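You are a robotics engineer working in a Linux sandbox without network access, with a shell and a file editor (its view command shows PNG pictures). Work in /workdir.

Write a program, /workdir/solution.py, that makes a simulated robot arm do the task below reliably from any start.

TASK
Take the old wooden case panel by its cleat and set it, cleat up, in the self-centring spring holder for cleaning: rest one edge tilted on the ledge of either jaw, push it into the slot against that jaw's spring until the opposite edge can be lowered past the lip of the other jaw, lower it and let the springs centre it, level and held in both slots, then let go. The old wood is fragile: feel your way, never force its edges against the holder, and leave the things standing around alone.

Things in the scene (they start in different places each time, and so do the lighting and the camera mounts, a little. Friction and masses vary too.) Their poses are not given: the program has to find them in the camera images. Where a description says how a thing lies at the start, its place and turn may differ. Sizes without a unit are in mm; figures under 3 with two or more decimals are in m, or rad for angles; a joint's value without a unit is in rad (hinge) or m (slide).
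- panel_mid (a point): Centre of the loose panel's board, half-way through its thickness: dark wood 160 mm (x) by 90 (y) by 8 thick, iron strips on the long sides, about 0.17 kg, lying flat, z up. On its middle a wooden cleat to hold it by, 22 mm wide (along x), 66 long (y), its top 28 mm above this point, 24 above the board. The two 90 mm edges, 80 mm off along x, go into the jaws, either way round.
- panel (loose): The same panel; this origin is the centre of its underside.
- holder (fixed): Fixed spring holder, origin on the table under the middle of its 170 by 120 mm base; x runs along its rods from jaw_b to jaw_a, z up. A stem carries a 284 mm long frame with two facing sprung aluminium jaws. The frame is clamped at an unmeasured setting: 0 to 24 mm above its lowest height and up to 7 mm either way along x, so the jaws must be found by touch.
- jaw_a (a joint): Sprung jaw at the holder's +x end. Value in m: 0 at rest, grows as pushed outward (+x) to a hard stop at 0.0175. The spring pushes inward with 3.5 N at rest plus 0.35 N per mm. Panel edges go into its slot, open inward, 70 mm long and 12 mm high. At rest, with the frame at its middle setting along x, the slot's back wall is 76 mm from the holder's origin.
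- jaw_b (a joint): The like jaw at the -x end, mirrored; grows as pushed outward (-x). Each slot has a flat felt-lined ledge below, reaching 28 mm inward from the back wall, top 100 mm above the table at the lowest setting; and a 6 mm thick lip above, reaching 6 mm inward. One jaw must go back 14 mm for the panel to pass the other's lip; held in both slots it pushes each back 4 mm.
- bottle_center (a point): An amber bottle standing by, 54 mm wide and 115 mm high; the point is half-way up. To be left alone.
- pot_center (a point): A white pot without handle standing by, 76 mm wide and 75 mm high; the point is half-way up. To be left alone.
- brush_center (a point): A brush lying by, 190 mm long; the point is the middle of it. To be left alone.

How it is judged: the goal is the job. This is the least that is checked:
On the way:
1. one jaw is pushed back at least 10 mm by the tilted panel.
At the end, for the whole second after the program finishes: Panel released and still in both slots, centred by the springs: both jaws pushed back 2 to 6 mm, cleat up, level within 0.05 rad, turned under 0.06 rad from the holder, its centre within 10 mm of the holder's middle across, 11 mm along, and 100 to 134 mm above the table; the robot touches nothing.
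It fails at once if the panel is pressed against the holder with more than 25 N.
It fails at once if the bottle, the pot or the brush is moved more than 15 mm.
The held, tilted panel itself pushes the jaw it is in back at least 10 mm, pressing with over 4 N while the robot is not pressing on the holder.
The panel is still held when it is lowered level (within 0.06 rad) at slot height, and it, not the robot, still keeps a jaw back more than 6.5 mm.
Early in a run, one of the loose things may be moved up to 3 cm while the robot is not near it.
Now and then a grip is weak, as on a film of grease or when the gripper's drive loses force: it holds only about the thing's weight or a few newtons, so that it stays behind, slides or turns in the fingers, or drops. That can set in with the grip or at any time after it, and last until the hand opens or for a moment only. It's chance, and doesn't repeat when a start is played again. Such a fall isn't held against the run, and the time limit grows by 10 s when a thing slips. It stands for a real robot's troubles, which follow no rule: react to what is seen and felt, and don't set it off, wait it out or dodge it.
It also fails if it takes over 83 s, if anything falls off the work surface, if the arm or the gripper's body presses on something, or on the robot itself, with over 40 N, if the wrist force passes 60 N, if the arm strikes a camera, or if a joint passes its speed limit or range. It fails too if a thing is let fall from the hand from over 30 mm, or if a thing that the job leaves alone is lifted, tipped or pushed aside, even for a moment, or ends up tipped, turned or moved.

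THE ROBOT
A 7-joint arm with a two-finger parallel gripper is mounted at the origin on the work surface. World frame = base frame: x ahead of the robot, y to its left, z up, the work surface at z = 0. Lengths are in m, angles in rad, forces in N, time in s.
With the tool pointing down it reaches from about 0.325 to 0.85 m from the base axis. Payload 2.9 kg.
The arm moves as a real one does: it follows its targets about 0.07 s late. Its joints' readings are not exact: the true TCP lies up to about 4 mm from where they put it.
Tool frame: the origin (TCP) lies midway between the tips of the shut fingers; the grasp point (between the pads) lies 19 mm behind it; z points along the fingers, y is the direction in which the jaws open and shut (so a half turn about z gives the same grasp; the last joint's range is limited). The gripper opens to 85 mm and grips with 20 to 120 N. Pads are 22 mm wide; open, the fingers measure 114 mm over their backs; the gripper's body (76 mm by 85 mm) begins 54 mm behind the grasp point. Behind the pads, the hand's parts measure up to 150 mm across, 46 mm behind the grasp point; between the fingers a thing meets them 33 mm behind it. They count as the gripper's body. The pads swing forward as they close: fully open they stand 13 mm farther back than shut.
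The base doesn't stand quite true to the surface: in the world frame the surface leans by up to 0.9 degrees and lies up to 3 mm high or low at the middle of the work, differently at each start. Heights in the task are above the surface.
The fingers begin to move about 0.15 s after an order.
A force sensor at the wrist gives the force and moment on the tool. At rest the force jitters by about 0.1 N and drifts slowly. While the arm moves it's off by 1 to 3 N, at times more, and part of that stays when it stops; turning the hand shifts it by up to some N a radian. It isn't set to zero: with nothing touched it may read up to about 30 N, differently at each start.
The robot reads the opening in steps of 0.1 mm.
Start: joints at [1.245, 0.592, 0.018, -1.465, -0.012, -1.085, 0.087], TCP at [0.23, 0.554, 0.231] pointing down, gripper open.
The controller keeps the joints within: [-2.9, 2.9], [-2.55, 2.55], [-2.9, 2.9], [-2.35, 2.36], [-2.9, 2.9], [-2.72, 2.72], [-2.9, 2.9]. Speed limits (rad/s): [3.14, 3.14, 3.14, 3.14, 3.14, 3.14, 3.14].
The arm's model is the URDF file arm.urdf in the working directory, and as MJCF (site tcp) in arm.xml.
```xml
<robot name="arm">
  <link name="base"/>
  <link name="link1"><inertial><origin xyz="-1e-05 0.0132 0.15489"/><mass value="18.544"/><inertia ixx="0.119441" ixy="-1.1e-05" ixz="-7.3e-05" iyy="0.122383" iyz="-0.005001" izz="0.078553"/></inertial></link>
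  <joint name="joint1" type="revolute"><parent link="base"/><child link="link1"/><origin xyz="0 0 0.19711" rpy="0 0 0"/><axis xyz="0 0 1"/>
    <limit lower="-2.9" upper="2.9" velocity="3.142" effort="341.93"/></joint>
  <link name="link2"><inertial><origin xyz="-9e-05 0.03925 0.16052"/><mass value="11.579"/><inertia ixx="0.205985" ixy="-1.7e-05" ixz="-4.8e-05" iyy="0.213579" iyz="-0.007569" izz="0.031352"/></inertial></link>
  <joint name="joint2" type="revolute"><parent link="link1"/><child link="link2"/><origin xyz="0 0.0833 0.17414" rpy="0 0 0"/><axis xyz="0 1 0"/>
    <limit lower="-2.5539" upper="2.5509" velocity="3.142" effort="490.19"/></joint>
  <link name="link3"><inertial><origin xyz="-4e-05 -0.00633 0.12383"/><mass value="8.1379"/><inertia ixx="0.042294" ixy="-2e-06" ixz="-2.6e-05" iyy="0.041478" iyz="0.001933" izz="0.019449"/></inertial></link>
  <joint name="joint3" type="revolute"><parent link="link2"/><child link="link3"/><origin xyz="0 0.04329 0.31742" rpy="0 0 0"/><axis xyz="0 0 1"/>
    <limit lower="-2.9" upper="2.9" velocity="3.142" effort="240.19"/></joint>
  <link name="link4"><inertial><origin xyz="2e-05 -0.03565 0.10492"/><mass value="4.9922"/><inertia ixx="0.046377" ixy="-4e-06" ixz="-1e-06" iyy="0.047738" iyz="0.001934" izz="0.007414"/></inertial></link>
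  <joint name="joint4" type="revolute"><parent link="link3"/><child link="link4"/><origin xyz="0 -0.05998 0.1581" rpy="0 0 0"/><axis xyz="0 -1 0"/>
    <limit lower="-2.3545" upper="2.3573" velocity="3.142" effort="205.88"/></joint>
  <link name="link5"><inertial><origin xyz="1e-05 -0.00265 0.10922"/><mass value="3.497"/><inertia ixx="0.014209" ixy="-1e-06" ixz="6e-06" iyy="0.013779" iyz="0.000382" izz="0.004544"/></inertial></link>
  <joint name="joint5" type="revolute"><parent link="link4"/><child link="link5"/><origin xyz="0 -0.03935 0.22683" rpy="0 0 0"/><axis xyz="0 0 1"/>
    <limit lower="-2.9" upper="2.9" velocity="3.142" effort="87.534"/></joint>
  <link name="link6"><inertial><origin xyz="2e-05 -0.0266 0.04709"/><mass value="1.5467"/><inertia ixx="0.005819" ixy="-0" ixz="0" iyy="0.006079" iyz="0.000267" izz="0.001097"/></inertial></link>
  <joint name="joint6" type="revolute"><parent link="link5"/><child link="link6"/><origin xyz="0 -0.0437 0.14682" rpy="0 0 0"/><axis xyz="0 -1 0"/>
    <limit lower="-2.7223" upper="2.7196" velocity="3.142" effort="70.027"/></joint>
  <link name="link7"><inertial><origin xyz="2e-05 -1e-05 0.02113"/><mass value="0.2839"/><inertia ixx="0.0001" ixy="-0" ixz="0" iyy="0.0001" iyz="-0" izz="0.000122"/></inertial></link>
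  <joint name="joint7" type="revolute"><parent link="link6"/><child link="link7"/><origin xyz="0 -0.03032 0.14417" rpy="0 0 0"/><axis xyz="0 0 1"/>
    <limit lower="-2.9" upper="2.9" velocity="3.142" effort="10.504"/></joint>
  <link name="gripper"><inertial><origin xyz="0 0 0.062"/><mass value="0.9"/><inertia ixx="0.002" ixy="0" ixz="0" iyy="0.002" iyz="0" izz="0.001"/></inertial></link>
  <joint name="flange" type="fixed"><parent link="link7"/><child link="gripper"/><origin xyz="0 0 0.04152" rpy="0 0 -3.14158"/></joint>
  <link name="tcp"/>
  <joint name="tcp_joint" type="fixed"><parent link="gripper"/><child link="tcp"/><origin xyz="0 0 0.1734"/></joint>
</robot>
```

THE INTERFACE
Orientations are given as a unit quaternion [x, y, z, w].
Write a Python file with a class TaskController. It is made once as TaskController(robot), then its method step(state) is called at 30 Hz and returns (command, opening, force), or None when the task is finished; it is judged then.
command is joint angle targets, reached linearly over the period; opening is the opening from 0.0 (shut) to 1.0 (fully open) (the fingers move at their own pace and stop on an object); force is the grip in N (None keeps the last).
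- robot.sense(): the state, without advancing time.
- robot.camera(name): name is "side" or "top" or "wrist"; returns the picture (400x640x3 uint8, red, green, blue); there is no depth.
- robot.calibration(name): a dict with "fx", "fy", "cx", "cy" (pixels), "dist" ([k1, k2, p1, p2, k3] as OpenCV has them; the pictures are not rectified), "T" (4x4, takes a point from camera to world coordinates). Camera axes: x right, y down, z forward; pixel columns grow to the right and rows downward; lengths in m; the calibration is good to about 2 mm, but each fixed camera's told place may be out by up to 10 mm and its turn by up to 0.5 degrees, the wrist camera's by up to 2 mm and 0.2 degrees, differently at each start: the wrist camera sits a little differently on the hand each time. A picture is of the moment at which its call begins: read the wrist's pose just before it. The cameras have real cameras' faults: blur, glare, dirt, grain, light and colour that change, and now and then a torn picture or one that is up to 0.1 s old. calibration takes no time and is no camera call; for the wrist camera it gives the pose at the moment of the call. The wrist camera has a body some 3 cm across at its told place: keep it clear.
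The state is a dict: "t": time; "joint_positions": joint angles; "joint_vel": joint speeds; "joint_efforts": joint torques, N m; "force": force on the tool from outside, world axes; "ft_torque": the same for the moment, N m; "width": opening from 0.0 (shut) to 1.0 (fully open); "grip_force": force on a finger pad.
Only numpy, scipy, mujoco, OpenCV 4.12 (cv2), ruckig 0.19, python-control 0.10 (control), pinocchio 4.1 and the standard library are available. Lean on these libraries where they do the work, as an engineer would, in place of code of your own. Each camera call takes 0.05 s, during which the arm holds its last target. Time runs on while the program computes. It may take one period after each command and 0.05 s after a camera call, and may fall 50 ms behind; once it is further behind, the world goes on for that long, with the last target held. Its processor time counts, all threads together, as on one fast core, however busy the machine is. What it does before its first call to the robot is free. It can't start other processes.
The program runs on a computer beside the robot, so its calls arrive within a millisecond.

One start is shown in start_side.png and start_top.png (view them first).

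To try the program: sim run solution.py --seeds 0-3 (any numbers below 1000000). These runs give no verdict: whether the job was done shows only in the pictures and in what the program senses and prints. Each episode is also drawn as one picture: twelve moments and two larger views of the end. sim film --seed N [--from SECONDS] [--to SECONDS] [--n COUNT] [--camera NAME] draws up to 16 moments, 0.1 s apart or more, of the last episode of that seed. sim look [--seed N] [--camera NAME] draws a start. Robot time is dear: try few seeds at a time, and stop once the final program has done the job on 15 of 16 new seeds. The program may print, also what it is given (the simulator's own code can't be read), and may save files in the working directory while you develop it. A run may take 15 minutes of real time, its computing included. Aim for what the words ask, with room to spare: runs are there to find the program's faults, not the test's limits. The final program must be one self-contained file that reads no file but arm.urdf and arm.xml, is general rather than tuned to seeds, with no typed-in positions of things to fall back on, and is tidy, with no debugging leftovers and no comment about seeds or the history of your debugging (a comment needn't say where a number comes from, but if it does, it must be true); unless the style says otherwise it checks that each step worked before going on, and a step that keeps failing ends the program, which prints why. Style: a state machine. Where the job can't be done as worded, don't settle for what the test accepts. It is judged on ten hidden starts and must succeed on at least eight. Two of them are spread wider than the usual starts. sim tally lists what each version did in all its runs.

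View /workdir/start_side.png

View /workdir/start_top.png

```bash
cd /workdir; ls -la; cat arm.xml; sim --help; nproc; python -V
```

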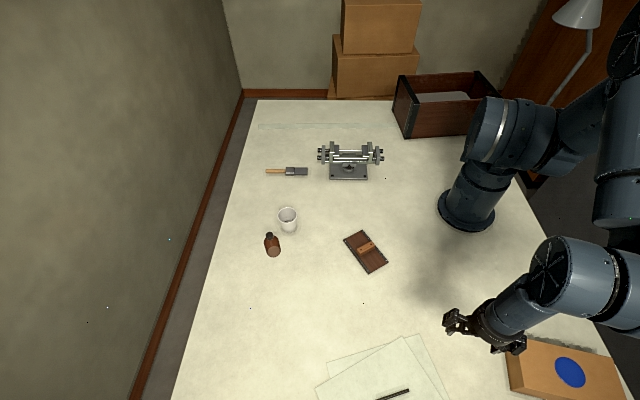

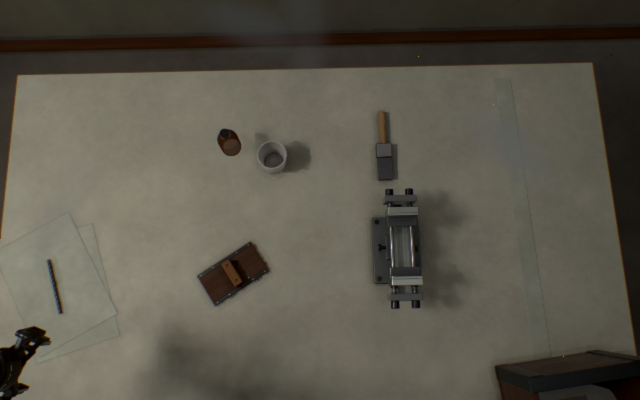

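```text
total 564
drwxr-xr-x  3 agent agent   4096 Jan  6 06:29 .
drwxr-xr-x 23 root  root    4096 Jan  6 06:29 ..
-rw-r--r--  1 agent agent   3506 Jan  1  1970 arm.urdf
-rw-r--r--  1 agent agent   2439 Jan  1  1970 arm.xml
drwxr-xr-x  2 agent agent   4096 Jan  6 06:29 pics
-rw-r--r--  1 agent agent 330845 Jan  1  1970 start_side.png
-rw-r--r--  1 agent agent 222065 Jan  1  1970 start_top.png
<mujoco model="arm">
  <compiler angle="radian" eulerseq="XYZ"/>
  <worldbody>
    <body name="link1" pos="0 0 0.19711" euler="0 0 0">
      <joint name="joint1" axis="0 0 1" range="-2.9 2.9" armature="8.77"/>
      <inertial pos="-1e-05 0.0132 0.15489" mass="18.544" fullinertia="0.119441 0.122383 0.078553 -1.1e-05 -7.3e-05 -0.005001"/>
      <body name="link2" pos="0 0.0833 0.17414" euler="0 0 0">
        <joint name="joint2" axis="0 1 0" range="-2.5539 2.5509" armature="25.7"/>
        <inertial pos="-9e-05 0.03925 0.16052" mass="11.579" fullinertia="0.205985 0.213579 0.031352 -1.7e-05 -4.8e-05 -0.007569"/>
        <body name="link3" pos="0 0.04329 0.31742" euler="0 0 0">
          <joint name="joint3" axis="0 0 1" range="-2.9 2.9" armature="4.81"/>
          <inertial pos="-4e-05 -0.00633 0.12383" mass="8.1379" fullinertia="0.042294 0.041478 0.019449 -2e-06 -2.6e-05 0.001933"/>
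          <body name="link4" pos="0 -0.05998 0.1581" euler="0 0 0">
            <joint name="joint4" axis="0 -1 0" range="-2.3545 2.3573" armature="4.63"/>
            <inertial pos="2e-05 -0.03565 0.10492" mass="4.9922" fullinertia="0.046377 0.047738 0.007414 -4e-06 -1e-06 0.001934"/>
            <body name="link5" pos="0 -0.03935 0.22683" euler="0 0 0">
              <joint name="joint5" axis="0 0 1" range="-2.9 2.9" armature="0.949"/>
              <inertial pos="1e-05 -0.00265 0.10922" mass="3.497" fullinertia="0.014209 0.013779 0.004544 -1e-06 6e-06 0.000382"/>
              <body name="link6" pos="0 -0.0437 0.14682" euler="0 0 0">
                <joint name="joint6" axis="0 -1 0" range="-2.7223 2.7196" armature="0.903"/>
                <inertial pos="2e-05 -0.0266 0.04709" mass="1.5467" fullinertia="0.005819 0.006079 0.001097 -0 0 0.000267"/>
                <body name="link7" pos="0 -0.03032 0.14417" euler="0 0 0">
                  <joint name="joint7" axis="0 0 1" range="-2.9 2.9" armature="0.0408"/>
                  <inertial pos="2e-05 -1e-05 0.02113" mass="0.2839" fullinertia="0.0001 0.0001 0.000122 -0 0 -0"/>
                  <body name="gripper" pos="0 0 0.04152" euler="0 0 -3.14158">
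                    <inertial pos="0 0 0.062" mass="0.9" diaginertia="0.002 0.002 0.001"/>
                    <site name="tcp" pos="0 0 0.1734"/>
                  </body>
                </body>
              </body>
            </body>
          </body>
        </body>
      </body>
    </body>
  </worldbody>
</mujoco>usage: sim [-h] {run,look,film,tally} ...

positional arguments:
  {run,look,film,tally}

options:
  -h, --help            show this help message and exit
4
Python 3.13.15
```

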